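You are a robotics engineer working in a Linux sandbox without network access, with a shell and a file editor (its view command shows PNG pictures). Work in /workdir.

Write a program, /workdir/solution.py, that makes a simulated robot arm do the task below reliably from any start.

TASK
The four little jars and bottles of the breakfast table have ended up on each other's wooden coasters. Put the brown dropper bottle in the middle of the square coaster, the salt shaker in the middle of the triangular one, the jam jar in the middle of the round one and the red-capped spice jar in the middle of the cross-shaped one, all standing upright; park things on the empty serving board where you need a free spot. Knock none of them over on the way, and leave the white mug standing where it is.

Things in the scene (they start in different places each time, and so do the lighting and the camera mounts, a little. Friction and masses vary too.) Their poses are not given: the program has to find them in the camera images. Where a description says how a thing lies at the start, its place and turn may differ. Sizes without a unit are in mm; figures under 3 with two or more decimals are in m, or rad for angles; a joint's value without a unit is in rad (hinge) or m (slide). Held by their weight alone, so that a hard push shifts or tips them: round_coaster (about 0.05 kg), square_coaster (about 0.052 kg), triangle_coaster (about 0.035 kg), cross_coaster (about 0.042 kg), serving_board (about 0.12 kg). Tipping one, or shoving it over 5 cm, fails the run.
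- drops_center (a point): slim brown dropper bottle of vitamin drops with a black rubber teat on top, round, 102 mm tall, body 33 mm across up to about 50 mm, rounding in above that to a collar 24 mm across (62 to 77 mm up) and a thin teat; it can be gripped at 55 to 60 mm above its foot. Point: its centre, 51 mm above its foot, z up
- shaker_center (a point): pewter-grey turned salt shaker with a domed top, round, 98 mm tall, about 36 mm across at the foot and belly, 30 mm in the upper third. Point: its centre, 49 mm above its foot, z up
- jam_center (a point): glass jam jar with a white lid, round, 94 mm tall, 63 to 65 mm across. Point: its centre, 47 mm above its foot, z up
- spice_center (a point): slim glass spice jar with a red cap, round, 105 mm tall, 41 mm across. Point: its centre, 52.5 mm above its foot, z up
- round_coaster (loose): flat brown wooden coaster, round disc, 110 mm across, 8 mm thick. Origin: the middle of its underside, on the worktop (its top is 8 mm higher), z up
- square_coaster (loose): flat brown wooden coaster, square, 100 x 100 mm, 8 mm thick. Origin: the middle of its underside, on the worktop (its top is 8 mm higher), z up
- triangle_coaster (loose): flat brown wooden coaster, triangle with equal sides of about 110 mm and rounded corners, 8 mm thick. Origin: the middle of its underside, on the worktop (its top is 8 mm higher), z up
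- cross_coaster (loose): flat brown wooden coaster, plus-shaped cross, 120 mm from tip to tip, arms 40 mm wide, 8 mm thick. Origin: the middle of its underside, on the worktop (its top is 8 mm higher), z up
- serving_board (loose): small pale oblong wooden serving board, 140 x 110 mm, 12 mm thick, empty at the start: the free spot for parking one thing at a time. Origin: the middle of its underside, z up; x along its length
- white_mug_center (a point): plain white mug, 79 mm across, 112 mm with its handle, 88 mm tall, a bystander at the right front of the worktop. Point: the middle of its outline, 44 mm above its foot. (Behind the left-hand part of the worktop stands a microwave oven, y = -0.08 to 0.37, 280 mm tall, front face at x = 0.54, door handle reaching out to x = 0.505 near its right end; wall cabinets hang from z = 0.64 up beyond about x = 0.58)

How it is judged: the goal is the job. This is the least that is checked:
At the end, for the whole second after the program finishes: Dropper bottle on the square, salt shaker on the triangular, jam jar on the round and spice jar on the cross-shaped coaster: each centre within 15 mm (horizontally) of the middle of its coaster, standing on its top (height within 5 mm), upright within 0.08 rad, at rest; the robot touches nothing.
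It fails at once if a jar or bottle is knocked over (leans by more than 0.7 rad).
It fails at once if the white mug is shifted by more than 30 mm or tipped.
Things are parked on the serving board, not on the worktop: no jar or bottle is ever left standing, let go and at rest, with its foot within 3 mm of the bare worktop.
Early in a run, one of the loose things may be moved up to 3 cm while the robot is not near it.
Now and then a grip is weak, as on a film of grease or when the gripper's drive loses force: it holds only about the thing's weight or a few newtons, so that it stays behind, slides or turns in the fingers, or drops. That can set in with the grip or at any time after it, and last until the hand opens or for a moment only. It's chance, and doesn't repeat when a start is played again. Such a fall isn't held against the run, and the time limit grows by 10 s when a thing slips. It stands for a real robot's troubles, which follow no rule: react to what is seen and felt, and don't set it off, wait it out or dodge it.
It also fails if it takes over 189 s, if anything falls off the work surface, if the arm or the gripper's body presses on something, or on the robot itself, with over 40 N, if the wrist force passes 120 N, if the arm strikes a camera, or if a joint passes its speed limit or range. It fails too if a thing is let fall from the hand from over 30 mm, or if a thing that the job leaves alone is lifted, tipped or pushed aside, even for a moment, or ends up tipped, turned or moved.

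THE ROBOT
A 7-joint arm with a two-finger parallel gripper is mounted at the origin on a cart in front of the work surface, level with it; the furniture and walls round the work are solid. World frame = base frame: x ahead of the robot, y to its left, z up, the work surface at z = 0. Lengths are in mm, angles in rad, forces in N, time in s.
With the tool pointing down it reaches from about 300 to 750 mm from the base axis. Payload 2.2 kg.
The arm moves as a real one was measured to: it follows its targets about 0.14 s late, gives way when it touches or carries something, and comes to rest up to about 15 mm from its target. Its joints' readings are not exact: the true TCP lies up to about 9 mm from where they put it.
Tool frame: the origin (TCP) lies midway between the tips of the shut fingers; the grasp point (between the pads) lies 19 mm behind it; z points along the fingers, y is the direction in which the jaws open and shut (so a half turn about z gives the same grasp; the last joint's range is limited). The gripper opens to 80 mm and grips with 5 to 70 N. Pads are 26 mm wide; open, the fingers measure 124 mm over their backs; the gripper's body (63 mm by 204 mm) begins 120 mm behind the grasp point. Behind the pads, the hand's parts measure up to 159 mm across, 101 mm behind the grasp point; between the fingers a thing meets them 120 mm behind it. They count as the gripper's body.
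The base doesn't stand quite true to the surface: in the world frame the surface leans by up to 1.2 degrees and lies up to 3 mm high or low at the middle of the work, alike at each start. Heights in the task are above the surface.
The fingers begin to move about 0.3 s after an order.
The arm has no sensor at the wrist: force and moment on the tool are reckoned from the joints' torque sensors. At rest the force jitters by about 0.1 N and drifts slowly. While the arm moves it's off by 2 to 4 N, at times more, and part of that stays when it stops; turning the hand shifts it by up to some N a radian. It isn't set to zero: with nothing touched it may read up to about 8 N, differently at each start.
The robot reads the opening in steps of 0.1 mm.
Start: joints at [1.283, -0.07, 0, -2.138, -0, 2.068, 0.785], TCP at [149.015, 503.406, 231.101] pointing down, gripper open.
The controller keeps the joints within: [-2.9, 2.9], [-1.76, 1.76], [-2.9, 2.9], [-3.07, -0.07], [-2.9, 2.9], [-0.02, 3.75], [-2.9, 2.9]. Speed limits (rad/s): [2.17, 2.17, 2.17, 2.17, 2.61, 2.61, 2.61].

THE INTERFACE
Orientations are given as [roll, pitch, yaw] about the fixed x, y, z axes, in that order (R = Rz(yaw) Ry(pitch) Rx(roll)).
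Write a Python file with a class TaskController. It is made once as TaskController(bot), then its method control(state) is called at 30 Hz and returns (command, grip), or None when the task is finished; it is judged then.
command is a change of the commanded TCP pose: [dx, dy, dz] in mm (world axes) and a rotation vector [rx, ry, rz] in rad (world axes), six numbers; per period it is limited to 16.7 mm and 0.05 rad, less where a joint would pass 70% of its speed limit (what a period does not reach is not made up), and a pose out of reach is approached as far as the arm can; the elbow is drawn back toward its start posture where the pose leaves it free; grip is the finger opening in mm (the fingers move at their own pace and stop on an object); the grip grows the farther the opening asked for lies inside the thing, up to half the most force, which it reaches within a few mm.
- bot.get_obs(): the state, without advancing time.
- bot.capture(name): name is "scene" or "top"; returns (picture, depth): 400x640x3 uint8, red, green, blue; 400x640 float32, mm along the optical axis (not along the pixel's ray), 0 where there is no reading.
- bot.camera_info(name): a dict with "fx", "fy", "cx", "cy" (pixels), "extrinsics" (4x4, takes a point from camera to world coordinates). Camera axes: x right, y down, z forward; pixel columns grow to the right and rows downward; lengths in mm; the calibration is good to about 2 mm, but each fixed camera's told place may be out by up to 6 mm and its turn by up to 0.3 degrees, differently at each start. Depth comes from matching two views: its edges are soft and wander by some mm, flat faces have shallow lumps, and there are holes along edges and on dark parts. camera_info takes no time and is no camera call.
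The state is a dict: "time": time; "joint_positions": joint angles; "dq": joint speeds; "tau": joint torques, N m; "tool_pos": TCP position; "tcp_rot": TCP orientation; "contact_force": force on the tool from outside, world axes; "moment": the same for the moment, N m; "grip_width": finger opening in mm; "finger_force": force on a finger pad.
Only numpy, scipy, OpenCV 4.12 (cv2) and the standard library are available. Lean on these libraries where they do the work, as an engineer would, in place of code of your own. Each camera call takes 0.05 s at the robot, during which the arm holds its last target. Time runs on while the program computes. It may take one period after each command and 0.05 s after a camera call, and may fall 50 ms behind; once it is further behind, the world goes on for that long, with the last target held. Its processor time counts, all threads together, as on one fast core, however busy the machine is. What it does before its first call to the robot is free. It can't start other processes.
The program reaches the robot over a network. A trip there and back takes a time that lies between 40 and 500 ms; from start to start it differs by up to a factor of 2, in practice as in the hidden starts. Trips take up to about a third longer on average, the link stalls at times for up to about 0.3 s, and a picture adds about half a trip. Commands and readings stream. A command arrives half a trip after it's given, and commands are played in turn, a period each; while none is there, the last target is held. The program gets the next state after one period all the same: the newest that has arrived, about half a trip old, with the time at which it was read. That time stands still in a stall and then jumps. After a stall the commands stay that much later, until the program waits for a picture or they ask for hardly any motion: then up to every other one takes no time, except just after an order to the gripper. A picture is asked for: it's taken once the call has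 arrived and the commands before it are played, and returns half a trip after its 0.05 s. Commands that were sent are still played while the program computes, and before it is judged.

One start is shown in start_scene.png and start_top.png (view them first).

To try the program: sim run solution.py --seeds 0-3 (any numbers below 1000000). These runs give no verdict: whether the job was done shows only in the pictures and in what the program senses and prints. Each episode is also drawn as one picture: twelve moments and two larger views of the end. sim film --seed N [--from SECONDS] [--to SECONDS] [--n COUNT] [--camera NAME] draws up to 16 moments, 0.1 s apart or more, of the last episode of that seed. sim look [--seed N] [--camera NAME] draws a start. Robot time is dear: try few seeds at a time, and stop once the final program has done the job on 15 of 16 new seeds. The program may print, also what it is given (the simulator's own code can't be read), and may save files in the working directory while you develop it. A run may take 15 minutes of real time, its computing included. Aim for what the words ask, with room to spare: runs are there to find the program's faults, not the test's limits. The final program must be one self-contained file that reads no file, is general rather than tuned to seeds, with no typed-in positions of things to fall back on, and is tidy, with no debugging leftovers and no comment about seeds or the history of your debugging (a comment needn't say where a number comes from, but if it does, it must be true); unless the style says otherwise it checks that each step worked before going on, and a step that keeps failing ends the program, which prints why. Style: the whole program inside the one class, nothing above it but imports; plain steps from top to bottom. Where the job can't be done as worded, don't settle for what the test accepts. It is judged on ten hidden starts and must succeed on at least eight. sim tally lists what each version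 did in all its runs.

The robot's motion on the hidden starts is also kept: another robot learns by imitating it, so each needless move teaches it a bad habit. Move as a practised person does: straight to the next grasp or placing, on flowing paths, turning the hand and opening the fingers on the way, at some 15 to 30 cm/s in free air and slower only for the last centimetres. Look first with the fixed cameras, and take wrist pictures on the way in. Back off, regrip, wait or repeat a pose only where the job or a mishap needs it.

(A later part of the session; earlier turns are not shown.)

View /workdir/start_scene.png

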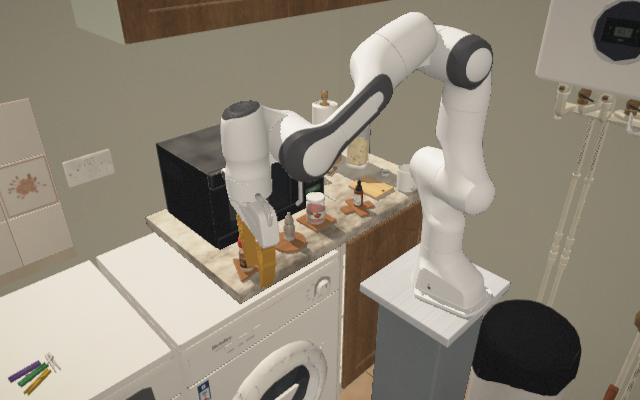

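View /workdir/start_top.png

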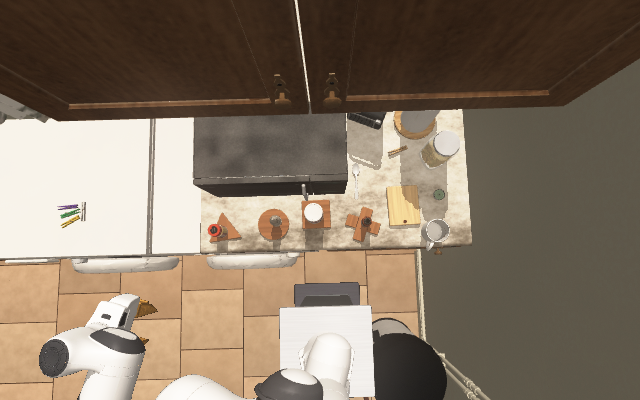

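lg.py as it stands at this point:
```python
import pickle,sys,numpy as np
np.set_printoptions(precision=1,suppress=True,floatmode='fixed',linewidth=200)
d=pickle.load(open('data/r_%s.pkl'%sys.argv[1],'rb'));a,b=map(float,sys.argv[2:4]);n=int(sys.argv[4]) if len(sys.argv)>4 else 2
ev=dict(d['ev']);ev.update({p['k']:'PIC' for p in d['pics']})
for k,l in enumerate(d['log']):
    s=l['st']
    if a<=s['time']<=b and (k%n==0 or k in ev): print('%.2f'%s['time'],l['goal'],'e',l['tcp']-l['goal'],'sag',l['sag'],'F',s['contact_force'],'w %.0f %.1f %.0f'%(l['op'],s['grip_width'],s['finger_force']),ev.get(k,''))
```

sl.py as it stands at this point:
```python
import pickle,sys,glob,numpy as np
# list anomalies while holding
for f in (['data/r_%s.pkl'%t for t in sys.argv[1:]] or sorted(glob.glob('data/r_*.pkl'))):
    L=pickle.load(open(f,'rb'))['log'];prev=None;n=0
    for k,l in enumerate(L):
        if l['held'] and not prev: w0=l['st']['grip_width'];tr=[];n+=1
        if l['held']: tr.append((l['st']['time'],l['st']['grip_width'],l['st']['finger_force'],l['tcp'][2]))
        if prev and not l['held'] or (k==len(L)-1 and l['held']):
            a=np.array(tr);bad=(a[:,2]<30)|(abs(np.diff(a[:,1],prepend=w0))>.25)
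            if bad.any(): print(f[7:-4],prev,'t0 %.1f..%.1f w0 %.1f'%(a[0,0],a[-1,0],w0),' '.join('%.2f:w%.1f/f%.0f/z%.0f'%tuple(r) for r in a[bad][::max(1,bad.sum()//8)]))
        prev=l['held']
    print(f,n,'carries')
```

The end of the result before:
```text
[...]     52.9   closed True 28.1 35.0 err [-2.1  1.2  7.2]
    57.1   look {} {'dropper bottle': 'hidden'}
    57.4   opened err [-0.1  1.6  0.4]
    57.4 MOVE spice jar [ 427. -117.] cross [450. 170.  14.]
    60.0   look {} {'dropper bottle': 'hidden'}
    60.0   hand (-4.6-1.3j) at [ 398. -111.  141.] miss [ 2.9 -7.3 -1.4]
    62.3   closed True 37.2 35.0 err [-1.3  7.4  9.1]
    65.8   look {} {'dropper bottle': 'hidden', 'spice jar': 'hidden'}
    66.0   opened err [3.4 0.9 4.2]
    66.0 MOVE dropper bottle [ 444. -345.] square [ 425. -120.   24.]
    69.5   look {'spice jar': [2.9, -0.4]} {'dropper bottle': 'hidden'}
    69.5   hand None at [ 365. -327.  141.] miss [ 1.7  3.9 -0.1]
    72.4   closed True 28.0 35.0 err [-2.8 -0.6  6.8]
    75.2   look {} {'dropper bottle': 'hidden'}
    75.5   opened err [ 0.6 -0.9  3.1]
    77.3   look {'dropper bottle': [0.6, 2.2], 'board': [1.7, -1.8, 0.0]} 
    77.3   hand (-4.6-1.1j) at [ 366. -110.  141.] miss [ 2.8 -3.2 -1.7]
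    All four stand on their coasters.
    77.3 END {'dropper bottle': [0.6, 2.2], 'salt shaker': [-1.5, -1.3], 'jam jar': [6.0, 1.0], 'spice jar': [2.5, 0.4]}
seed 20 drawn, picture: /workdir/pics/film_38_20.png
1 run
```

```bash
cd /workdir && python3 lg.py 37972 13 21.5 3; python3 lg.py 37972 59.4 66 3
```

```bash
cd /workdir && python3 lg.py 37972 27.5 29.6 2;echo; python3 lg.py 37972 33.8 39 3; python3 sl.py 37972
```

```text
13.01 [401.1   7.4 152.0] e [ 13.0 -72.0   0.6] sag [-0.1  0.1 -0.0] F [ 7.7 -3.3  2.0] w 80 80.0 0 
13.11 [399.2  22.4 150.7] e [ 10.8 -60.7   2.1] sag [-0.1  0.1 -0.0] F [ 6.9 -3.4  1.8] w 80 80.0 0 
13.21 [397.9  32.8 149.2] e [  8.4 -46.1   3.7] sag [-0.1  0.1 -0.0] F [ 6.8 -3.0  0.8] w 80 80.0 0 
13.31 [396.9  40.0 147.3] e [  6.2 -32.6   5.1] sag [-0.1  0.1 -0.0] F [ 6.1 -2.0  1.7] w 80 80.0 0 
13.41 [396.4  44.5 144.9] e [  5.0 -22.2   6.2] sag [-0.1  0.1 -0.0] F [ 7.8 -2.6  2.9] w 80 80.0 0 
13.51 [396.0  47.0 142.4] e [  4.5 -15.3   7.4] sag [ 0.3  0.1 -0.0] F [ 7.6 -2.0  1.5] w 80 80.0 0 
13.61 [395.9  48.1 141.2] e [  4.6 -11.2   7.9] sag [ 0.8  0.2 -0.0] F [ 5.8 -3.6  1.3] w 80 80.0 0 
13.71 [395.9  48.3 141.0] e [ 4.6 -8.6  7.3] sag [ 1.1  0.2 -0.0] F [ 8.4 -3.9  3.4] w 80 80.0 0 
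13.81 [395.9  48.3 141.0] e [ 4.0 -7.2  6.0] sag [ 1.1  0.2 -0.0] F [ 8.5 -3.8  0.9] w 80 80.0 0 
13.84 [398.0  50.7 140.9] e [ 2.7 -6.6  4.3] sag [ 1.3 -6.5  0.3] F [ 7.5 -2.9  1.5] w 80 80.0 0 PIC
14.13 [399.6  50.5 140.5] e [ 1.2 -6.4  4.7] sag [ 1.6 -6.4  0.3] F [ 6.9 -3.7  0.9] w 80 80.0 0 
14.23 [405.9  49.8 137.6] e [-5.2 -5.7  7.7] sag [ 2.0 -6.4  0.3] F [ 6.8 -4.0  0.7] w 80 80.0 0 
14.33 [413.0  49.0 130.8] e [-12.2  -2.8  14.2] sag [ 2.4 -6.4  0.3] F [ 7.4 -2.5  1.8] w 80 80.0 0 
14.43 [417.3  48.7 121.9] e [-15.7   0.1  22.3] sag [ 2.8 -6.4  0.3] F [ 7.7 -2.4  1.7] w 80 80.0 0 
14.53 [419.4  48.6 112.1] e [-16.1   1.7  29.1] sag [ 2.9 -6.5  0.3] F [ 6.7 -3.4  1.6] w 80 80.0 0 
14.63 [420.8  48.6 102.2] e [-15.4   4.0  33.3] sag [ 2.9 -6.2  0.3] F [ 6.5 -4.1  2.0] w 80 80.0 0 
14.73 [422.2  48.7  92.3] e [-14.6   6.4  35.6] sag [ 2.3 -5.4  0.3] F [ 7.8 -2.6  1.7] w 80 80.0 0 
14.83 [423.5  48.7  82.4] e [-14.1   7.2  37.2] sag [ 1.2 -4.3  0.3] F [ 6.7 -2.3  2.1] w 80 80.0 0 
14.93 [424.9  48.7  72.6] e [-13.7   7.1  38.3] sag [ 0.1 -3.5  0.3] F [ 8.9 -4.1  1.8] w 80 80.0 0 
15.03 [426.1  48.7  64.2] e [-12.6   6.6  37.4] sag [-0.7 -2.8  0.3] F [ 8.2 -3.3  1.2] w 80 80.0 0 
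15.13 [426.9  48.7  58.3] e [-10.7   6.3  33.7] sag [-1.2 -2.2  0.3] F [ 7.1 -2.2  2.4] w 80 80.0 0 
15.23 [427.5  48.7  54.1] e [-8.7  5.7 28.1] sag [-1.6 -1.6  0.3] F [ 6.8 -4.4  2.3] w 80 80.0 0 
15.33 [427.8  48.7  52.0] e [-6.4  5.1 20.9] sag [-1.9 -1.0  0.3] F [ 8.0 -2.3  0.2] w 80 80.0 0 
15.43 [427.9  48.7  51.2] e [-4.0  4.5 13.6] sag [-2.0 -0.6  0.3] F [ 7.8 -3.4  0.8] w 80 80.0 0 
15.47 [427.9  48.7  51.2] e [-3.2  4.1 11.2] sag [-2.0 -0.5  0.3] F [ 7.6 -3.6  1.7] w 44 80.0 0 close
15.53 [427.9  48.7  51.2] e [-2.1  3.4  7.2] sag [-2.1 -0.2  0.3] F [ 7.6 -3.6  0.9] w 44 80.0 0 
15.63 [427.9  48.7  51.2] e [-0.8  2.0  3.2] sag [-2.0 -0.1  0.3] F [ 7.3 -2.8  1.1] w 44 80.0 0 
15.73 [427.9  48.7  51.2] e [-0.1  0.4  1.3] sag [-2.0 -0.1  0.3] F [ 9.0 -2.6  2.0] w 44 80.0 0 
15.83 [427.9  48.7  51.2] e [ 0.5 -1.2  1.0] sag [-1.9 -0.3  0.5] F [ 9.6 -2.9  1.8] w 44 80.0 0 
15.93 [427.9  48.7  51.2] e [ 1.0 -2.0  1.2] sag [-1.8 -0.6  0.6] F [ 8.7 -3.4  2.8] w 44 80.0 0 
16.03 [427.9  48.7  51.2] e [ 1.1 -1.9  1.4] sag [-1.8 -0.6  0.6] F [ 9.0 -3.3  2.8] w 44 73.8 0 
16.13 [427.9  48.7  51.2] e [ 1.1 -1.5  1.4] sag [-1.8 -0.6  0.6] F [ 9.1 -3.0  1.9] w 44 64.3 0 
16.23 [427.9  48.7  51.2] e [ 1.1 -1.1  1.4] sag [-1.8 -0.6  0.6] F [ 9.5 -2.9  0.5] w 44 60.6 35 
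16.30 [427.9  48.7  51.5] e [ 1.1 -1.1  1.2] sag [-1.7 -0.6  0.7] F [ 9.4 -2.7  0.5] w 44 60.6 35 follow
16.33 [427.9  48.7  52.0] e [ 1.1 -1.1  0.6] sag [-1.7 -0.6  0.8] F [ 9.5 -2.7  0.5] w 44 60.6 35 
16.43 [427.9  48.7  57.2] e [ 1.1 -1.1 -4.6] sag [-1.5 -0.8  0.8] F [ 9.4 -2.8  0.6] w 44 60.6 35 
16.53 [427.9  48.8  69.1] e [  1.1  -1.1 -16.5] sag [-1.3 -0.7  0.7] F [ 9.4 -3.2  0.2] w 44 60.6 35 
16.63 [428.0  49.3  86.9] e [  1.0  -1.7 -34.2] sag [-1.1 -0.6  0.6] F [ 9.4 -3.0 -0.6] w 44 60.6 35 
16.73 [428.2  51.3 107.5] e [  0.2  -3.5 -54.8] sag [-0.9 -0.5  0.5] F [10.6 -2.6 -3.3] w 44 60.6 35 
16.83 [428.8  56.0 129.8] e [ -3.6  -8.7 -74.9] sag [-0.8 -0.4  0.5] F [ 9.1 -3.9 -5.3] w 44 60.6 35 
16.93 [429.9  65.3 152.8] e [ -6.5 -18.5 -88.4] sag [-0.7 -0.4  0.4] F [ 9.1 -4.2 -5.7] w 44 60.6 35 
17.03 [431.6  79.4 171.3] e [ -7.3 -31.9 -88.9] sag [-0.6 -0.3  0.3] F [ 8.2 -2.8 -4.0] w 44 60.6 35 
17.13 [433.7  97.3 182.9] e [ -7.5 -46.8 -76.9] sag [-0.5 -0.3  0.3] F [ 9.0 -3.3 -3.4] w 44 60.6 35 
17.23 [436.3 118.6 188.3] e [ -8.3 -61.4 -56.6] sag [-0.4 -0.2  0.2] F [ 8.6 -4.8 -2.8] w 44 60.6 35 
17.33 [439.3 143.6 189.1] e [ -9.8 -75.7 -33.5] sag [-0.4 -0.2  0.2] F [ 7.4 -5.2 -1.7] w 44 60.6 35 
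17.43 [442.4 169.5 189.1] e [-11.5 -86.1 -15.7] sag [-0.3 -0.2  0.2] F [ 6.4 -3.5 -1.6] w 44 60.6 35 
17.53 [445.5 195.3 189.1] e [-13.4 -92.1  -5.5] sag [-0.3 -0.2  0.2] F [ 7.9 -2.7 -1.9] w 44 60.6 35 
17.63 [448.5 221.1 189.1] e [-16.8 -95.0  -0.2] sag [-0.2 -0.1  0.1] F [ 7.7 -5.4 -2.2] w 44 60.6 35 
17.73 [451.6 246.9 189.1] e [-20.2 -95.3   1.6] sag [-0.2 -0.1  0.1] F [ 8.7 -4.7 -2.3] w 44 60.6 35 
17.83 [454.7 272.2 187.8] e [-22.7 -93.7   2.9] sag [-0.2 -0.1  0.1] F [ 8.0 -3.0 -2.2] w 44 60.6 35 
17.93 [457.2 293.8 181.0] e [-23.5 -88.9   9.0] sag [-0.1 -0.1  0.1] F [ 7.4 -3.1 -3.1] w 44 60.6 35 
18.03 [459.3 311.4 167.5] e [-22.5 -81.2  21.9] sag [-0.1 -0.1  0.1] F [ 7.7 -4.3 -3.8] w 44 60.6 35 
18.13 [460.8 323.9 148.8] e [-19.7 -68.8  39.4] sag [-0.1 -0.1  0.1] F [ 6.9 -2.4 -0.6] w 44 60.6 35 
18.23 [461.7 331.4 128.4] e [-15.4 -52.5  55.2] sag [-0.1 -0.1  0.1] F [ 8.8 -2.9 -0.7] w 44 60.6 35 
18.33 [462.2 335.1 111.0] e [-11.9 -35.9  61.7] sag [-0.1 -0.0  0.0] F [ 9.2 -2.1 -2.5] w 44 60.6 35 
18.43 [462.4 336.8  96.8] e [ -9.2 -21.4  58.6] sag [-0.1 -0.0  0.0] F [ 8.1 -1.8 -0.0] w 44 60.6 35 
18.53 [462.5 337.5  85.4] e [ -7.7 -11.4  48.4] sag [-0.1 -0.0  0.0] F [ 8.9 -2.4 -1.5] w 44 60.6 35 
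18.63 [462.5 337.8  76.2] e [-7.0 -6.2 35.7] sag [-0.1 -0.0  0.0] F [ 8.1 -2.6 -3.1] w 44 60.6 35 
18.73 [462.5 337.9  68.8] e [-6.4 -4.3 24.6] sag [-0.0 -0.0  0.0] F [ 7.6 -2.0 -2.4] w 44 60.6 35 
18.83 [462.5 337.9  62.9] e [-5.7 -3.7 16.9] sag [-1.0 -0.6  0.0] F [ 9.8 -2.7 -3.0] w 44 60.6 35 
18.93 [462.5 337.9  58.1] e [-5.0 -3.4 12.1] sag [-1.8 -1.1  0.0] F [ 9.8 -2.8 -3.6] w 44 60.6 35 
19.03 [462.5 337.9  54.3] e [-4.4 -3.1  9.2] sag [-2.3 -1.5  0.0] F [ 9.5 -2.7 -2.7] w 44 60.6 35 
19.12 [462.5 337.9  51.6] e [-4.0 -2.8  7.1] sag [-2.8 -1.9  0.0] F [ 8.9 -2.9 -1.1] w 44 60.6 35 
19.23 [462.5 337.9  50.3] e [-2.9 -1.9  4.9] sag [-3.3 -2.2  0.0] F [ 8.8 -1.6 -0.1] w 44 60.6 35 
19.33 [462.5 337.9  50.1] e [-1.1 -0.9  5.0] sag [-3.3 -2.2  0.0] F [ 8.5 -2.6  0.8] w 44 60.6 35 
19.43 [462.5 337.9  50.1] e [ 0.2 -0.3  4.9] sag [-3.2 -2.2  0.0] F [ 7.3 -2.7  1.5] w 44 60.6 35 
19.53 [462.5 337.9  50.1] e [1.3 0.1 4.9] sag [-2.8 -2.1  0.0] F [ 5.9 -2.9  3.8] w 44 60.6 35 
19.63 [462.5 337.9  50.1] e [2.0 0.3 5.0] sag [-2.4 -1.9  0.3] F [ 6.9 -2.1  3.1] w 44 60.6 35 
19.73 [462.5 337.9  50.1] e [2.4 0.4 5.0] sag [-2.1 -1.9  1.0] F [ 8.1 -2.7  3.5] w 44 60.6 35 
19.83 [462.5 337.9  50.1] e [2.7 0.5 5.0] sag [-1.9 -1.9  1.6] F [ 6.9 -2.3  3.2] w 44 60.6 35 
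19.93 [462.5 337.9  50.1] e [3.1 0.7 5.1] sag [-1.6 -1.8  2.2] F [ 6.9 -2.7  4.8] w 44 60.6 35 
20.03 [462.5 337.9  50.1] e [3.5 0.8 5.1] sag [-1.3 -1.8  2.7] F [ 6.9 -2.8  5.6] w 44 60.6 35 
20.13 [462.5 337.9  50.1] e [3.9 0.9 5.1] sag [-0.8 -1.7  3.1] F [ 5.8 -2.0  6.5] w 44 60.6 35 
20.23 [462.5 337.9  50.1] e [4.2 1.0 5.2] sag [-0.4 -1.5  3.6] F [ 5.5 -2.3  6.4] w 44 60.6 35 
20.33 [462.5 337.9  50.1] e [4.4 1.1 5.2] sag [ 0.1 -1.4  4.0] F [ 5.7 -2.2  8.1] w 44 60.6 35 
20.43 [462.5 337.9  50.1] e [4.6 1.2 5.1] sag [ 0.6 -1.3  4.5] F [ 5.7 -2.8  8.5] w 44 60.6 35 
20.50 [462.5 337.9  50.1] e [4.7 1.2 5.1] sag [ 0.7 -1.2  4.7] F [ 6.0 -3.4  8.8] w 80 60.6 35 open
20.53 [462.5 337.9  50.1] e [5.2 1.5 5.1] sag [ 0.7 -1.2  4.7] F [ 6.0 -3.8  9.5] w 80 60.6 35 PIC
20.91 [462.5 337.9  50.1] e [5.2 1.5 5.1] sag [ 0.7 -1.2  4.7] F [ 5.4 -4.8  9.9] w 80 60.6 35 
21.01 [462.5 337.9  50.1] e [5.4 1.5 5.1] sag [ 0.7 -1.2  4.7] F [ 7.0 -4.0  2.9] w 80 62.3 2 
21.07 [462.5 337.9  50.4] e [5.3 0.7 3.6] sag [ 1.1 -1.2  4.9] F [ 9.4 -2.4  1.7] w 80 67.6 0 follow
21.11 [462.5 337.9  51.0] e [5.0 0.3 1.9] sag [ 1.4 -1.2  5.1] F [ 9.7 -1.9  1.3] w 80 70.6 0 
21.21 [462.5 337.9  56.2] e [ 4.3 -0.5 -6.6] sag [ 2.0 -1.3  5.1] F [ 8.0 -3.3  1.4] w 80 78.4 0 
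21.31 [462.5 337.9  68.1] e [  3.7  -0.6 -20.6] sag [ 1.7 -1.1  4.4] F [ 7.1 -2.4 -0.1] w 80 79.8 0 
21.41 [462.5 337.9  85.8] e [  3.2  -0.1 -38.5] sag [ 1.5 -0.9  3.8] F [ 6.9 -3.0  0.8] w 80 80.0 0 
59.49 [ 398.0 -112.7  141.3] e [  5.2 -12.6   4.3] sag [0.7 0.2 0.0] F [ 6.0 -4.4  1.8] w 73 73.0 0 
59.59 [ 397.9 -112.5  141.0] e [ 4.7 -9.8  2.2] sag [0.9 0.1 0.0] F [ 7.8 -4.4  2.8] w 73 73.0 0 
59.69 [ 397.9 -112.5  141.0] e [ 3.9 -8.1  0.3] sag [0.9 0.1 0.0] F [ 9.3 -3.6  2.4] w 73 73.0 0 
59.73 [ 398.7 -111.5  140.9] e [ 2.6 -7.2 -1.3] sag [ 0.1 -6.6 -0.1] F [ 9.3 -4.1  2.9] w 73 73.0 0 PIC
60.02 [ 400.3 -111.8  140.6] e [ 1.0 -6.9 -0.9] sag [ 0.5 -6.6 -0.1] F [ 9.6 -3.7  2.9] w 73 73.0 0 
60.12 [ 406.9 -113.1  138.5] e [-5.6 -5.5  1.1] sag [ 1.1 -6.7 -0.1] F [ 9.2 -4.2  2.8] w 73 73.0 0 
60.23 [ 415.3 -114.8  133.6] e [-13.2  -1.4   6.1] sag [ 1.6 -6.9 -0.1] F [ 7.7 -5.3  1.7] w 73 73.0 0 
60.33 [ 420.0 -115.7  125.2] e [-16.3   2.3  15.0] sag [ 1.5 -7.1 -0.1] F [ 7.9 -4.5  1.8] w 73 73.0 0 
60.42 [ 421.6 -115.9  115.4] e [-16.1   3.7  24.6] sag [ 1.6 -7.1 -0.1] F [ 7.6 -5.3  0.7] w 73 73.0 0 
60.52 [ 422.9 -116.1  105.5] e [-15.0   4.9  31.6] sag [ 1.7 -6.8 -0.1] F [ 7.7 -3.8  0.5] w 73 73.0 0 
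60.62 [ 424.3 -116.4   95.6] e [-13.8   6.5  35.2] sag [ 1.4 -6.2 -0.1] F [ 8.7 -4.4  2.9] w 73 73.0 0 
60.73 [ 425.7 -116.6   85.7] e [-12.8   8.3  36.2] sag [ 0.3 -5.2 -0.1] F [ 8.7 -4.4  2.2] w 73 73.0 0 
60.83 [ 427.1 -116.8   75.8] e [-11.5   9.3  36.0] sag [-0.6 -4.1 -0.1] F [ 9.0 -4.3  2.4] w 73 73.0 0 
60.92 [ 428.3 -117.0   67.1] e [-9.5  9.9 34.5] sag [-1.1 -3.0 -0.1] F [ 7.9 -3.3  2.1] w 73 73.0 0 
61.02 [ 429.1 -117.1   60.9] e [-7.1  9.9 31.3] sag [-1.2 -2.0 -0.1] F [ 8.1 -3.2  1.2] w 73 73.0 0 
61.12 [ 429.7 -117.2   56.6] e [-4.5  9.2 24.7] sag [-1.2 -1.0 -0.1] F [ 8.9 -4.8  1.5] w 73 73.0 0 
61.23 [ 430.1 -117.3   54.2] e [-2.9  8.5 17.7] sag [-1.1 -0.1 -0.1] F [ 9.2 -3.4  0.5] w 73 73.0 0 
61.33 [ 430.2 -117.3   53.2] e [-1.8  7.8 11.1] sag [-1.1  0.7 -0.1] F [10.3 -5.0  1.8] w 73 73.0 0 
61.36 [ 430.2 -117.3   53.2] e [-1.3  7.4  9.1] sag [-1.1  1.0 -0.1] F [ 9.4 -5.3  1.0] w 21 73.0 0 close
61.42 [ 430.2 -117.3   53.2] e [-0.7  6.6  5.9] sag [-1.1  1.4 -0.1] F [ 8.5 -4.2  1.8] w 21 73.0 0 
61.52 [ 430.2 -117.3   53.2] e [-0.2  5.2  2.7] sag [-1.0  1.9 -0.1] F [ 9.0 -4.5  0.1] w 21 73.0 0 
61.62 [ 430.2 -117.3   53.2] e [-0.1  3.9  1.6] sag [-1.0  2.2 -0.1] F [ 8.3 -4.7  0.7] w 21 73.0 0 
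61.73 [ 430.2 -117.3   53.2] e [0.0 2.7 1.7] sag [-1.0  2.3 -0.1] F [ 8.8 -4.4  0.5] w 21 73.0 0 
61.83 [ 430.2 -117.3   53.2] e [0.2 1.7 1.9] sag [-1.0  2.2  0.0] F [ 8.7 -4.1 -0.6] w 21 71.4 0 
61.92 [ 430.2 -117.3   53.2] e [0.1 1.0 2.0] sag [-1.0  2.2  0.0] F [ 9.2 -4.0  0.4] w 21 62.9 0 
62.02 [ 430.2 -117.3   53.2] e [-0.0  0.4  2.0] sag [-1.0  2.2  0.0] F [ 9.0 -3.3  1.1] w 21 53.1 0 
62.12 [ 430.2 -117.3   53.2] e [-0.2 -0.2  2.0] sag [-1.0  2.2  0.0] F [ 9.7 -3.2  0.3] w 21 43.2 0 
62.20 [ 430.2 -117.3   53.2] e [-0.2 -0.5  2.0] sag [-1.0  2.2  0.0] F [ 9.2 -2.0 -0.0] w 21 37.2 35 
62.29 [ 430.2 -117.3   53.5] e [-0.3 -0.9  1.7] sag [-1.0  2.2  0.1] F [ 7.7 -2.1 -0.2] w 21 37.2 35 follow
62.33 [ 430.2 -117.3   54.0] e [-0.3 -1.0  1.1] sag [-1.0  2.1  0.2] F [ 7.5 -2.2 -0.4] w 21 37.2 35 
62.42 [ 430.2 -117.3   59.2] e [-0.4 -1.3 -4.1] sag [-1.0  1.9  0.3] F [ 8.2 -2.0  0.2] w 21 37.2 35 
62.52 [ 430.2 -117.3   71.1] e [ -0.4  -1.6 -16.0] sag [-0.9  1.6  0.3] F [ 7.7 -2.2  0.3] w 21 37.2 35 
62.62 [ 430.2 -116.7   89.0] e [ -0.5  -2.1 -33.9] sag [-0.8  1.4  0.3] F [ 7.6 -2.6  0.4] w 21 37.2 35 
62.73 [ 430.4 -114.7  109.8] e [ -0.8  -4.1 -54.4] sag [-0.7  1.2  0.2] F [ 8.6 -2.5 -1.4] w 21 37.2 35 
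62.83 [ 430.8 -109.9  132.4] e [ -2.8  -8.2 -73.7] sag [-0.6  1.0  0.2] F [ 8.7 -3.8 -0.7] w 21 37.2 35 
62.92 [ 431.5 -100.5  155.5] e [ -4.1 -17.3 -85.9] sag [-0.5  0.9  0.2] F [ 8.7 -5.0 -2.5] w 21 37.2 35 
63.02 [432.6 -86.9 173.5] e [ -4.1 -30.4 -85.3] sag [-0.4  0.8  0.1] F [ 8.7 -5.0 -2.4] w 21 37.2 35 
63.12 [434.0 -69.8 184.9] e [ -4.2 -45.4 -73.0] sag [-0.4  0.7  0.1] F [ 9.4 -5.9 -0.7] w 21 37.2 35 
63.23 [435.6 -48.6 190.6] e [ -5.0 -61.3 -53.3] sag [-0.3  0.6  0.1] F [ 8.3 -6.1 -0.9] w 21 37.2 35 
63.33 [437.6 -23.4 191.7] e [ -6.1 -76.3 -30.9] sag [-0.3  0.5  0.1] F [10.6 -5.9  0.6] w 21 37.2 35 
63.42 [439.7   2.5 191.7] e [ -7.2 -86.6 -13.5] sag [-0.2  0.4  0.1] F [ 7.5 -4.6  1.1] w 21 37.2 35 
63.62 [441.7  28.4 191.7] e [ -6.7 -70.1  -0.6] sag [-0.2  0.4  0.1] F [ 8.7 -5.1 -0.6] w 21 37.2 35 
63.72 [443.8  54.3 191.7] e [ -7.8 -70.1  -0.6] sag [-0.2  0.3  0.1] F [ 7.0 -3.6 -0.8] w 21 37.2 35 
63.82 [445.8  80.2 191.6] e [-10.1 -73.4  -0.7] sag [-0.1  0.3  0.0] F [ 7.1 -3.1 -0.3] w 21 37.2 35 
63.92 [447.8 104.9 190.2] e [-12.1 -76.8   1.9] sag [-0.1  0.2  0.0] F [ 8.0 -4.3 -0.9] w 21 37.2 35 
64.02 [449.4 125.8 183.5] e [-13.1 -75.9  10.3] sag [-0.1  0.2  0.0] F [ 8.4 -3.7  0.7] w 21 37.2 35 
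64.12 [450.8 143.4 170.1] e [-13.3 -69.7  24.8] sag [-0.1  0.2  0.0] F [ 8.6 -3.8 -0.6] w 21 37.2 35 
64.22 [451.9 156.5 150.2] e [-12.8 -58.1  43.4] sag [-0.1  0.1  0.0] F [ 8.7 -5.1  2.0] w 21 37.2 35 
64.32 [452.4 163.9 129.7] e [-10.0 -41.7  57.5] sag [-0.1  0.1  0.0] F [ 8.4 -3.9  0.5] w 21 37.2 35 
64.42 [452.7 167.3 112.5] e [ -6.7 -26.6  61.4] sag [-0.1  0.1  0.0] F [ 9.0 -1.3  1.7] w 21 37.2 35 
64.52 [452.8 168.9  98.5] e [ -4.4 -15.5  56.0] sag [-0.0  0.1  0.0] F [ 8.5 -2.9  0.1] w 21 37.2 35 
64.62 [452.9 169.7  87.3] e [-2.3 -8.2 46.4] sag [-0.0  0.1  0.0] F [ 8.9 -2.1 -1.2] w 21 37.2 35 
64.72 [452.9 169.9  78.2] e [-0.7 -3.7 36.2] sag [-0.0  0.1  0.0] F [ 8.3 -2.6  0.4] w 21 37.2 35 
64.82 [452.9 170.0  70.9] e [ 0.5 -1.5 27.7] sag [-0.0  0.1  0.0] F [ 7.5 -2.6  0.4] w 21 37.2 35 
64.92 [452.9 170.0  65.1] e [ 1.5 -0.7 21.5] sag [ 0.2 -0.0  0.0] F [ 7.4 -3.2 -0.4] w 21 37.2 35 
65.02 [452.9 170.0  60.4] e [ 2.3 -0.4 17.4] sag [ 0.5 -0.1  0.0] F [ 9.0 -3.6 -0.0] w 21 37.2 35 
65.12 [452.9 170.0  56.6] e [ 2.9 -0.1 14.6] sag [ 0.9 -0.1  0.0] F [ 9.1 -3.2 -0.5] w 21 37.2 35 
65.22 [452.9 170.0  54.1] e [ 3.0  0.2 11.9] sag [ 1.3 -0.0  0.0] F [10.7 -3.5 -0.0] w 21 37.2 35 
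65.32 [452.9 170.0  52.8] e [2.8 0.4 8.8] sag [1.6 0.0 0.0] F [ 8.9 -4.5 -0.5] w 21 37.2 35 
65.41 [452.9 170.0  52.7] e [2.5 0.5 5.7] sag [1.9 0.1 0.0] F [ 8.4 -3.9 -0.3] w 21 37.2 35 
65.48 [452.9 170.0  52.7] e [2.6 0.7 4.3] sag [2.0 0.1 0.0] F [ 7.9 -4.1  2.7] w 73 37.2 35 open
65.52 [452.9 170.0  52.7] e [3.4 1.0 4.3] sag [2.0 0.1 0.0] F [ 7.8 -4.6  0.4] w 73 37.2 35 PIC
65.85 [452.9 170.0  52.7] e [3.5 1.1 4.4] sag [2.0 0.1 0.0] F [ 8.1 -4.9  1.4] w 73 37.2 35 
65.95 [452.9 170.0  52.7] e [3.5 1.1 4.4] sag [2.0 0.1 0.0] F [ 8.5 -4.8  0.5] w 73 39.0 6
```

```text
27.54 [ 452.7 -333.9   41.2] e [ 0.1 -1.3  0.9] sag [-1.5  3.9  0.1] F [ 9.1 -4.5  1.0] w 16 68.0 0 
27.61 [ 452.7 -333.9   41.2] e [ 0.5 -1.2  1.0] sag [-1.4  3.9  0.1] F [ 9.8 -4.5  0.6] w 16 67.9 0 
27.68 [ 452.7 -333.9   41.2] e [ 0.9 -1.0  1.0] sag [-1.4  3.9  0.1] F [ 9.5 -3.9  0.5] w 16 63.9 0 
27.74 [ 452.7 -333.9   41.2] e [ 1.1 -0.8  0.9] sag [-1.4  3.9  0.1] F [ 9.5 -3.0  0.1] w 16 58.0 0 
27.81 [ 452.7 -333.9   41.2] e [ 1.3 -0.5  0.8] sag [-1.4  3.9  0.1] F [ 9.3 -2.2  0.5] w 16 51.5 0 
27.88 [ 452.7 -333.9   41.2] e [ 1.5 -0.4  0.7] sag [-1.4  3.9  0.1] F [ 9.3 -2.4  0.5] w 16 44.8 0 
27.94 [ 452.7 -333.9   41.2] e [ 1.7 -0.4  0.7] sag [-1.4  3.9  0.1] F [ 9.0 -3.2  0.7] w 16 38.2 0 
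28.01 [ 452.7 -333.9   41.2] e [ 1.7 -0.4  0.7] sag [-1.4  3.9  0.1] F [ 8.0 -3.0  2.2] w 16 31.7 27 
28.07 [ 452.7 -333.9   41.2] e [ 2.0 -0.4  0.7] sag [-1.4  3.9  0.1] F [ 9.0 -3.8  1.5] w 16 31.2 35 
28.14 [ 452.7 -333.9   41.5] e [ 2.0 -0.4  0.4] sag [-1.3  3.8  0.2] F [ 9.3 -3.7  2.3] w 16 31.2 35 follow
28.21 [ 452.7 -333.9   42.5] e [ 2.2 -0.4 -0.6] sag [-1.1  3.8  0.2] F [ 9.6 -3.7  2.4] w 16 28.9 35 
28.27 [ 452.7 -333.9   42.9] e [ 2.3 -0.4 -1.1] sag [-0.8  3.8  0.3] F [10.1 -3.6  2.7] w 16 28.9 35 
28.34 [ 452.7 -333.9   43.0] e [ 2.4 -0.4 -1.1] sag [-0.7  3.7  0.3] F [10.4 -3.7  3.4] w 16 28.9 35 
28.41 [ 452.7 -333.9   43.0] e [ 2.4 -0.4 -1.2] sag [-0.7  3.7  0.3] F [10.3 -3.3  4.2] w 16 28.9 35 
28.48 [ 452.7 -333.9   43.0] e [ 2.4 -0.4 -1.2] sag [-0.7  3.7  0.3] F [10.3 -2.7  4.0] w 16 28.9 35 
28.54 [ 452.7 -333.9   43.0] e [ 2.5 -0.4 -1.2] sag [-0.7  3.7  0.3] F [10.2 -2.3  4.2] w 16 28.9 35 
28.61 [ 452.9 -333.9   43.0] e [ 2.4 -0.4 -1.2] sag [-0.6  3.7  0.3] F [10.0 -2.2  3.7] w 16 28.9 35 follow
28.68 [ 453.9 -334.2   43.0] e [ 1.4 -0.2 -1.2] sag [-0.4  3.7  0.4] F [10.0 -2.3  3.5] w 16 28.9 35 
28.74 [ 454.7 -334.3   43.0] e [ 0.7 -0.1 -1.2] sag [-0.2  3.6  0.2] F [ 9.5 -2.3  4.2] w 16 28.9 35 
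28.81 [ 454.8 -334.3   42.8] e [ 0.6 -0.1 -1.1] sag [-0.1  3.6  0.1] F [ 9.5 -2.1  4.1] w 16 28.9 35 follow
28.88 [ 454.8 -334.3   42.1] e [ 0.7 -0.1 -0.3] sag [-0.1  3.6 -0.0] F [ 9.6 -2.4  3.4] w 16 28.9 35 
28.94 [ 454.8 -334.3   40.9] e [ 0.8 -0.2  0.9] sag [ 0.0  3.6 -0.1] F [ 9.5 -2.2  3.2] w 16 28.9 35 
29.01 [ 454.8 -334.3   39.9] e [ 0.9 -0.2  2.0] sag [ 0.1  3.6 -0.0] F [ 8.9 -2.5  3.0] w 16 28.9 35 
29.07 [ 454.8 -334.3   39.4] e [ 0.9 -0.2  2.4] sag [ 0.2  3.6 -0.1] F [ 9.1 -2.2  3.1] w 16 28.9 35 
29.14 [ 454.8 -334.3   39.4] e [ 1.0 -0.2  2.5] sag [ 0.3  3.5 -0.1] F [ 9.1 -1.9  3.2] w 68 28.9 35 open
29.18 [ 454.8 -334.3   39.4] e [ 1.2 -0.3  2.4] sag [ 0.3  3.5 -0.1] F [ 8.8 -1.9  3.4] w 68 28.9 35 PIC
29.44 [ 454.8 -334.3   39.4] e [ 1.2 -0.3  2.4] sag [ 0.3  3.5 -0.1] F [ 7.8 -2.3  4.3] w 68 28.9 35 
29.51 [ 454.8 -334.3   39.4] e [ 1.2 -0.3  2.4] sag [ 0.3  3.5 -0.1] F [ 7.7 -2.5  4.2] w 68 28.9 35 
29.57 [ 454.8 -334.3   39.4] e [ 1.3 -0.3  2.4] sag [ 0.3  3.5 -0.1] F [ 7.9 -2.6  4.1] w 68 29.1 30 

33.81 [ 455.0 -329.0   41.2] e [-2.2  0.7  4.9] sag [-1.6  2.7 -0.9] F [10.2 -5.4  1.8] w 16 68.0 0 
33.91 [ 455.0 -329.0   41.2] e [-1.2  0.5  2.4] sag [-1.6  2.7 -0.9] F [ 8.7 -6.4  1.1] w 16 68.0 0 
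34.01 [ 455.0 -329.0   41.2] e [-0.4  0.3  1.7] sag [-1.6  2.7 -0.8] F [ 8.9 -6.5  0.5] w 16 68.0 0 
34.11 [ 455.0 -329.0   41.2] e [0.2 0.1 2.1] sag [-1.5  2.7 -0.8] F [ 9.4 -6.5  0.1] w 16 68.0 0 
34.21 [ 455.0 -329.0   41.2] e [ 0.6 -0.0  2.4] sag [-1.4  2.7 -0.6] F [ 9.0 -5.6  0.3] w 16 66.4 0 
34.31 [ 455.0 -329.0   41.2] e [0.8 0.0 2.4] sag [-1.4  2.7 -0.6] F [ 8.4 -5.5 -0.0] w 16 58.0 0 
34.41 [ 455.0 -329.0   41.2] e [0.8 0.1 2.4] sag [-1.4  2.7 -0.6] F [ 8.4 -5.3  0.1] w 16 48.2 0 
34.51 [ 455.0 -329.0   41.2] e [0.9 0.1 2.5] sag [-1.4  2.7 -0.6] F [ 8.5 -5.6  0.1] w 16 38.2 0 
34.61 [ 455.0 -329.0   41.2] e [1.0 0.3 2.4] sag [-1.4  2.7 -0.6] F [ 8.7 -5.0  1.0] w 16 29.0 35 
34.71 [ 455.0 -329.0   41.5] e [1.0 0.3 2.2] sag [-1.3  2.7 -0.4] F [ 8.5 -5.0  1.1] w 16 28.8 35 follow
34.81 [ 455.0 -329.0   44.8] e [ 1.0  0.3 -1.2] sag [-1.1  2.7 -0.2] F [ 8.7 -5.3  1.0] w 16 28.8 35 
34.91 [ 455.0 -329.0   54.4] e [  1.0   0.3 -10.8] sag [-1.0  2.5 -0.2] F [ 8.4 -5.6  1.1] w 16 28.8 35 
35.01 [ 455.0 -328.7   70.3] e [  1.0   0.0 -26.7] sag [-0.8  2.1 -0.1] F [ 8.3 -5.6  1.1] w 16 28.8 35 
35.11 [ 454.9 -327.7   89.2] e [  1.3  -1.1 -45.0] sag [-0.7  1.8 -0.1] F [ 9.0 -6.1 -1.2] w 16 28.8 35 
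35.21 [ 454.8 -326.2  104.4] e [  1.3  -1.9 -55.9] sag [-0.6  1.6 -0.1] F [ 9.2 -5.2 -2.6] w 16 28.5 35 
35.31 [ 454.8 -325.9  107.1] e [  1.0  -1.0 -47.2] sag [-0.5  1.3 -0.1] F [ 7.2 -3.5 -3.1] w 16 28.5 35 
35.41 [ 454.8 -325.9  107.1] e [  1.6   0.1 -29.0] sag [-0.5  1.1 -0.1] F [ 9.4 -5.4 -1.4] w 16 28.5 35 
35.51 [ 454.8 -325.9  107.1] e [  2.3   1.1 -11.0] sag [-0.4  1.0 -0.1] F [ 8.4 -3.9  1.1] w 16 28.5 35 
35.58 [ 454.8 -326.0  106.8] e [ 2.4  1.6 -2.6] sag [-0.4  0.9 -0.1] F [ 8.7 -3.3  0.4] w 16 28.5 35 follow
35.61 [ 454.9 -326.1  106.3] e [2.4 1.8 0.5] sag [-0.3  0.8 -0.1] F [11.2 -5.6 -0.6] w 16 28.5 35 
35.71 [ 455.1 -326.8  101.4] e [2.2 2.6 8.2] sag [0.1 1.2 0.1] F [11.3 -5.9 -1.6] w 16 28.5 35 
35.81 [ 455.5 -327.8   94.9] e [ 1.3  4.0 14.1] sag [0.4 1.5 0.2] F [10.6 -5.8 -1.0] w 16 28.5 35 
35.91 [ 455.7 -328.5   90.2] e [ 0.6  5.1 17.8] sag [0.5 1.8 0.2] F [10.0 -5.7  0.6] w 16 28.5 35 
36.01 [ 455.9 -329.0   87.4] e [-0.0  5.8 16.6] sag [0.6 2.2 0.2] F [ 9.0 -3.7 -1.0] w 16 28.5 35 
36.11 [ 455.9 -329.1   86.2] e [ 0.0  5.4 11.3] sag [0.6 2.6 0.2] F [10.2 -5.1 -1.7] w 16 28.5 35 
36.17 [ 455.9 -329.2   86.0] e [-0.0  4.9  6.8] sag [0.7 2.9 0.2] F [ 8.9 -4.3  0.3] w 16 28.5 35 follow
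36.21 [ 455.9 -329.2   85.7] e [-0.1  4.7  4.9] sag [0.7 3.1 0.2] F [10.0 -4.2  0.2] w 16 28.5 35 
36.31 [ 455.9 -329.2   84.4] e [-0.5  4.0  1.2] sag [0.6 3.6 0.2] F [10.3 -4.8  0.1] w 16 28.5 35 
36.41 [ 455.9 -329.2   82.2] e [-0.9  3.5  1.0] sag [0.5 4.2 0.2] F [ 8.6 -4.3 -0.2] w 16 28.5 35 
36.51 [ 455.9 -329.2   79.7] e [-1.0  3.1  3.0] sag [0.3 4.6 0.2] F [ 8.2 -5.4 -0.5] w 16 28.5 35 
36.61 [ 455.9 -329.2   77.2] e [-1.0  2.6  5.4] sag [0.2 5.0 0.2] F [ 8.7 -4.5  0.4] w 16 28.5 35 
36.71 [ 455.9 -329.2   74.7] e [-0.9  2.0  7.0] sag [0.1 5.2 0.2] F [ 8.0 -4.1  0.0] w 16 28.5 35 
36.81 [ 455.9 -329.2   72.2] e [-0.8  1.4  7.6] sag [0.0 5.4 0.2] F [ 8.0 -5.0 -0.7] w 16 28.5 35 
36.91 [ 455.9 -329.2   69.7] e [-0.8  1.0  7.4] sag [-0.1  5.5  0.2] F [ 8.6 -2.9 -0.2] w 16 28.5 35 
37.01 [ 455.9 -329.2   67.2] e [-0.8  0.7  7.0] sag [-0.2  5.5  0.2] F [ 9.5 -4.0  0.4] w 16 28.5 35 
37.11 [ 455.9 -329.2   64.7] e [-0.7  0.4  6.7] sag [-0.2  5.6  0.2] F [ 8.7 -4.3 -1.1] w 16 28.5 35 
37.21 [ 455.9 -329.2   62.2] e [-0.7  0.1  6.6] sag [-0.3  5.6  0.2] F [ 8.5 -5.1 -1.7] w 16 28.5 35 
37.31 [ 455.9 -329.2   59.7] e [-0.6 -0.1  6.6] sag [-0.4  5.6  0.2] F [ 8.8 -4.2 -1.1] w 16 28.5 35 
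37.41 [ 455.9 -329.2   57.2] e [-0.5 -0.3  6.8] sag [-0.4  5.5  0.2] F [ 8.8 -5.2  1.1] w 16 28.5 35 
37.51 [ 455.9 -329.2   54.7] e [-0.4 -0.6  6.9] sag [-0.5  5.5  0.2] F [ 8.4 -4.3 -0.8] w 16 28.5 35 
37.61 [ 455.9 -329.2   52.2] e [-0.3 -0.7  7.0] sag [-0.5  5.4  0.2] F [ 8.8 -4.5 -0.9] w 16 28.5 35 
37.71 [ 455.9 -329.2   49.7] e [-0.2 -0.9  7.0] sag [-0.5  5.3  0.2] F [ 8.4 -4.4  0.1] w 16 28.5 35 
37.81 [ 455.9 -329.2   47.2] e [-0.1 -0.9  7.1] sag [-0.6  5.1  0.2] F [ 7.8 -3.3  0.8] w 16 28.5 35 
37.91 [ 455.9 -329.2   44.7] e [ 0.1 -1.0  7.1] sag [-0.5  5.0  0.2] F [ 8.0 -4.2 -1.6] w 16 28.5 35 
38.01 [ 455.9 -329.2   42.6] e [ 0.2 -1.0  6.7] sag [-0.5  4.9  0.2] F [ 9.4 -5.2  0.0] w 16 28.5 35 
38.11 [ 455.9 -329.2   41.4] e [ 0.3 -1.0  5.5] sag [-0.5  4.7  0.2] F [ 9.9 -3.4 -0.6] w 16 28.5 35 
38.21 [ 455.9 -329.2   41.1] e [ 0.9 -1.6  4.4] sag [-0.4  4.6  0.2] F [ 8.0 -2.3  3.8] w 68 28.5 35 open
38.24 [ 455.9 -329.2   41.1] e [ 1.1 -1.7  4.5] sag [-0.4  4.6  0.2] F [ 8.4 -2.3  2.5] w 68 28.5 35 PIC
38.54 [ 455.9 -329.2   41.1] e [ 1.1 -1.7  4.5] sag [-0.4  4.6  0.2] F [ 7.9 -2.3  2.7] w 68 28.5 35 
38.64 [ 455.9 -329.2   41.1] e [ 1.1 -1.7  4.5] sag [-0.4  4.6  0.2] F [ 8.1 -2.2  2.7] w 68 28.8 30 
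38.74 [ 455.9 -329.2   41.1] e [ 1.5 -1.7  4.5] sag [-0.4  4.6  0.2] F [ 8.3 -3.1  1.5] w 68 35.6 0 
38.81 [ 455.9 -329.2   41.4] e [ 1.5 -1.7  3.8] sag [-0.3  4.5  0.5] F [ 8.2 -3.0  0.8] w 68 41.8 0 follow
38.84 [ 455.9 -329.2   42.0] e [ 1.6 -1.7  2.9] sag [-0.2  4.4  0.7] F [ 7.3 -2.9  0.9] w 68 45.0 0 
38.94 [ 455.9 -329.2   47.2] e [ 1.5 -1.6 -3.2] sag [0.0 4.2 1.0] F [ 8.6 -3.8  0.3] w 68 54.9 0 
37972 salt shaker t0 28.1..29.1 w0 31.2 28.18:w29.0/f35/z42
37972 salt shaker t0 34.7..38.2 w0 28.8 35.14:w29.3/f26/z45 35.21:w28.5/f35/z48
data/r_37972.pkl 8 carries
```

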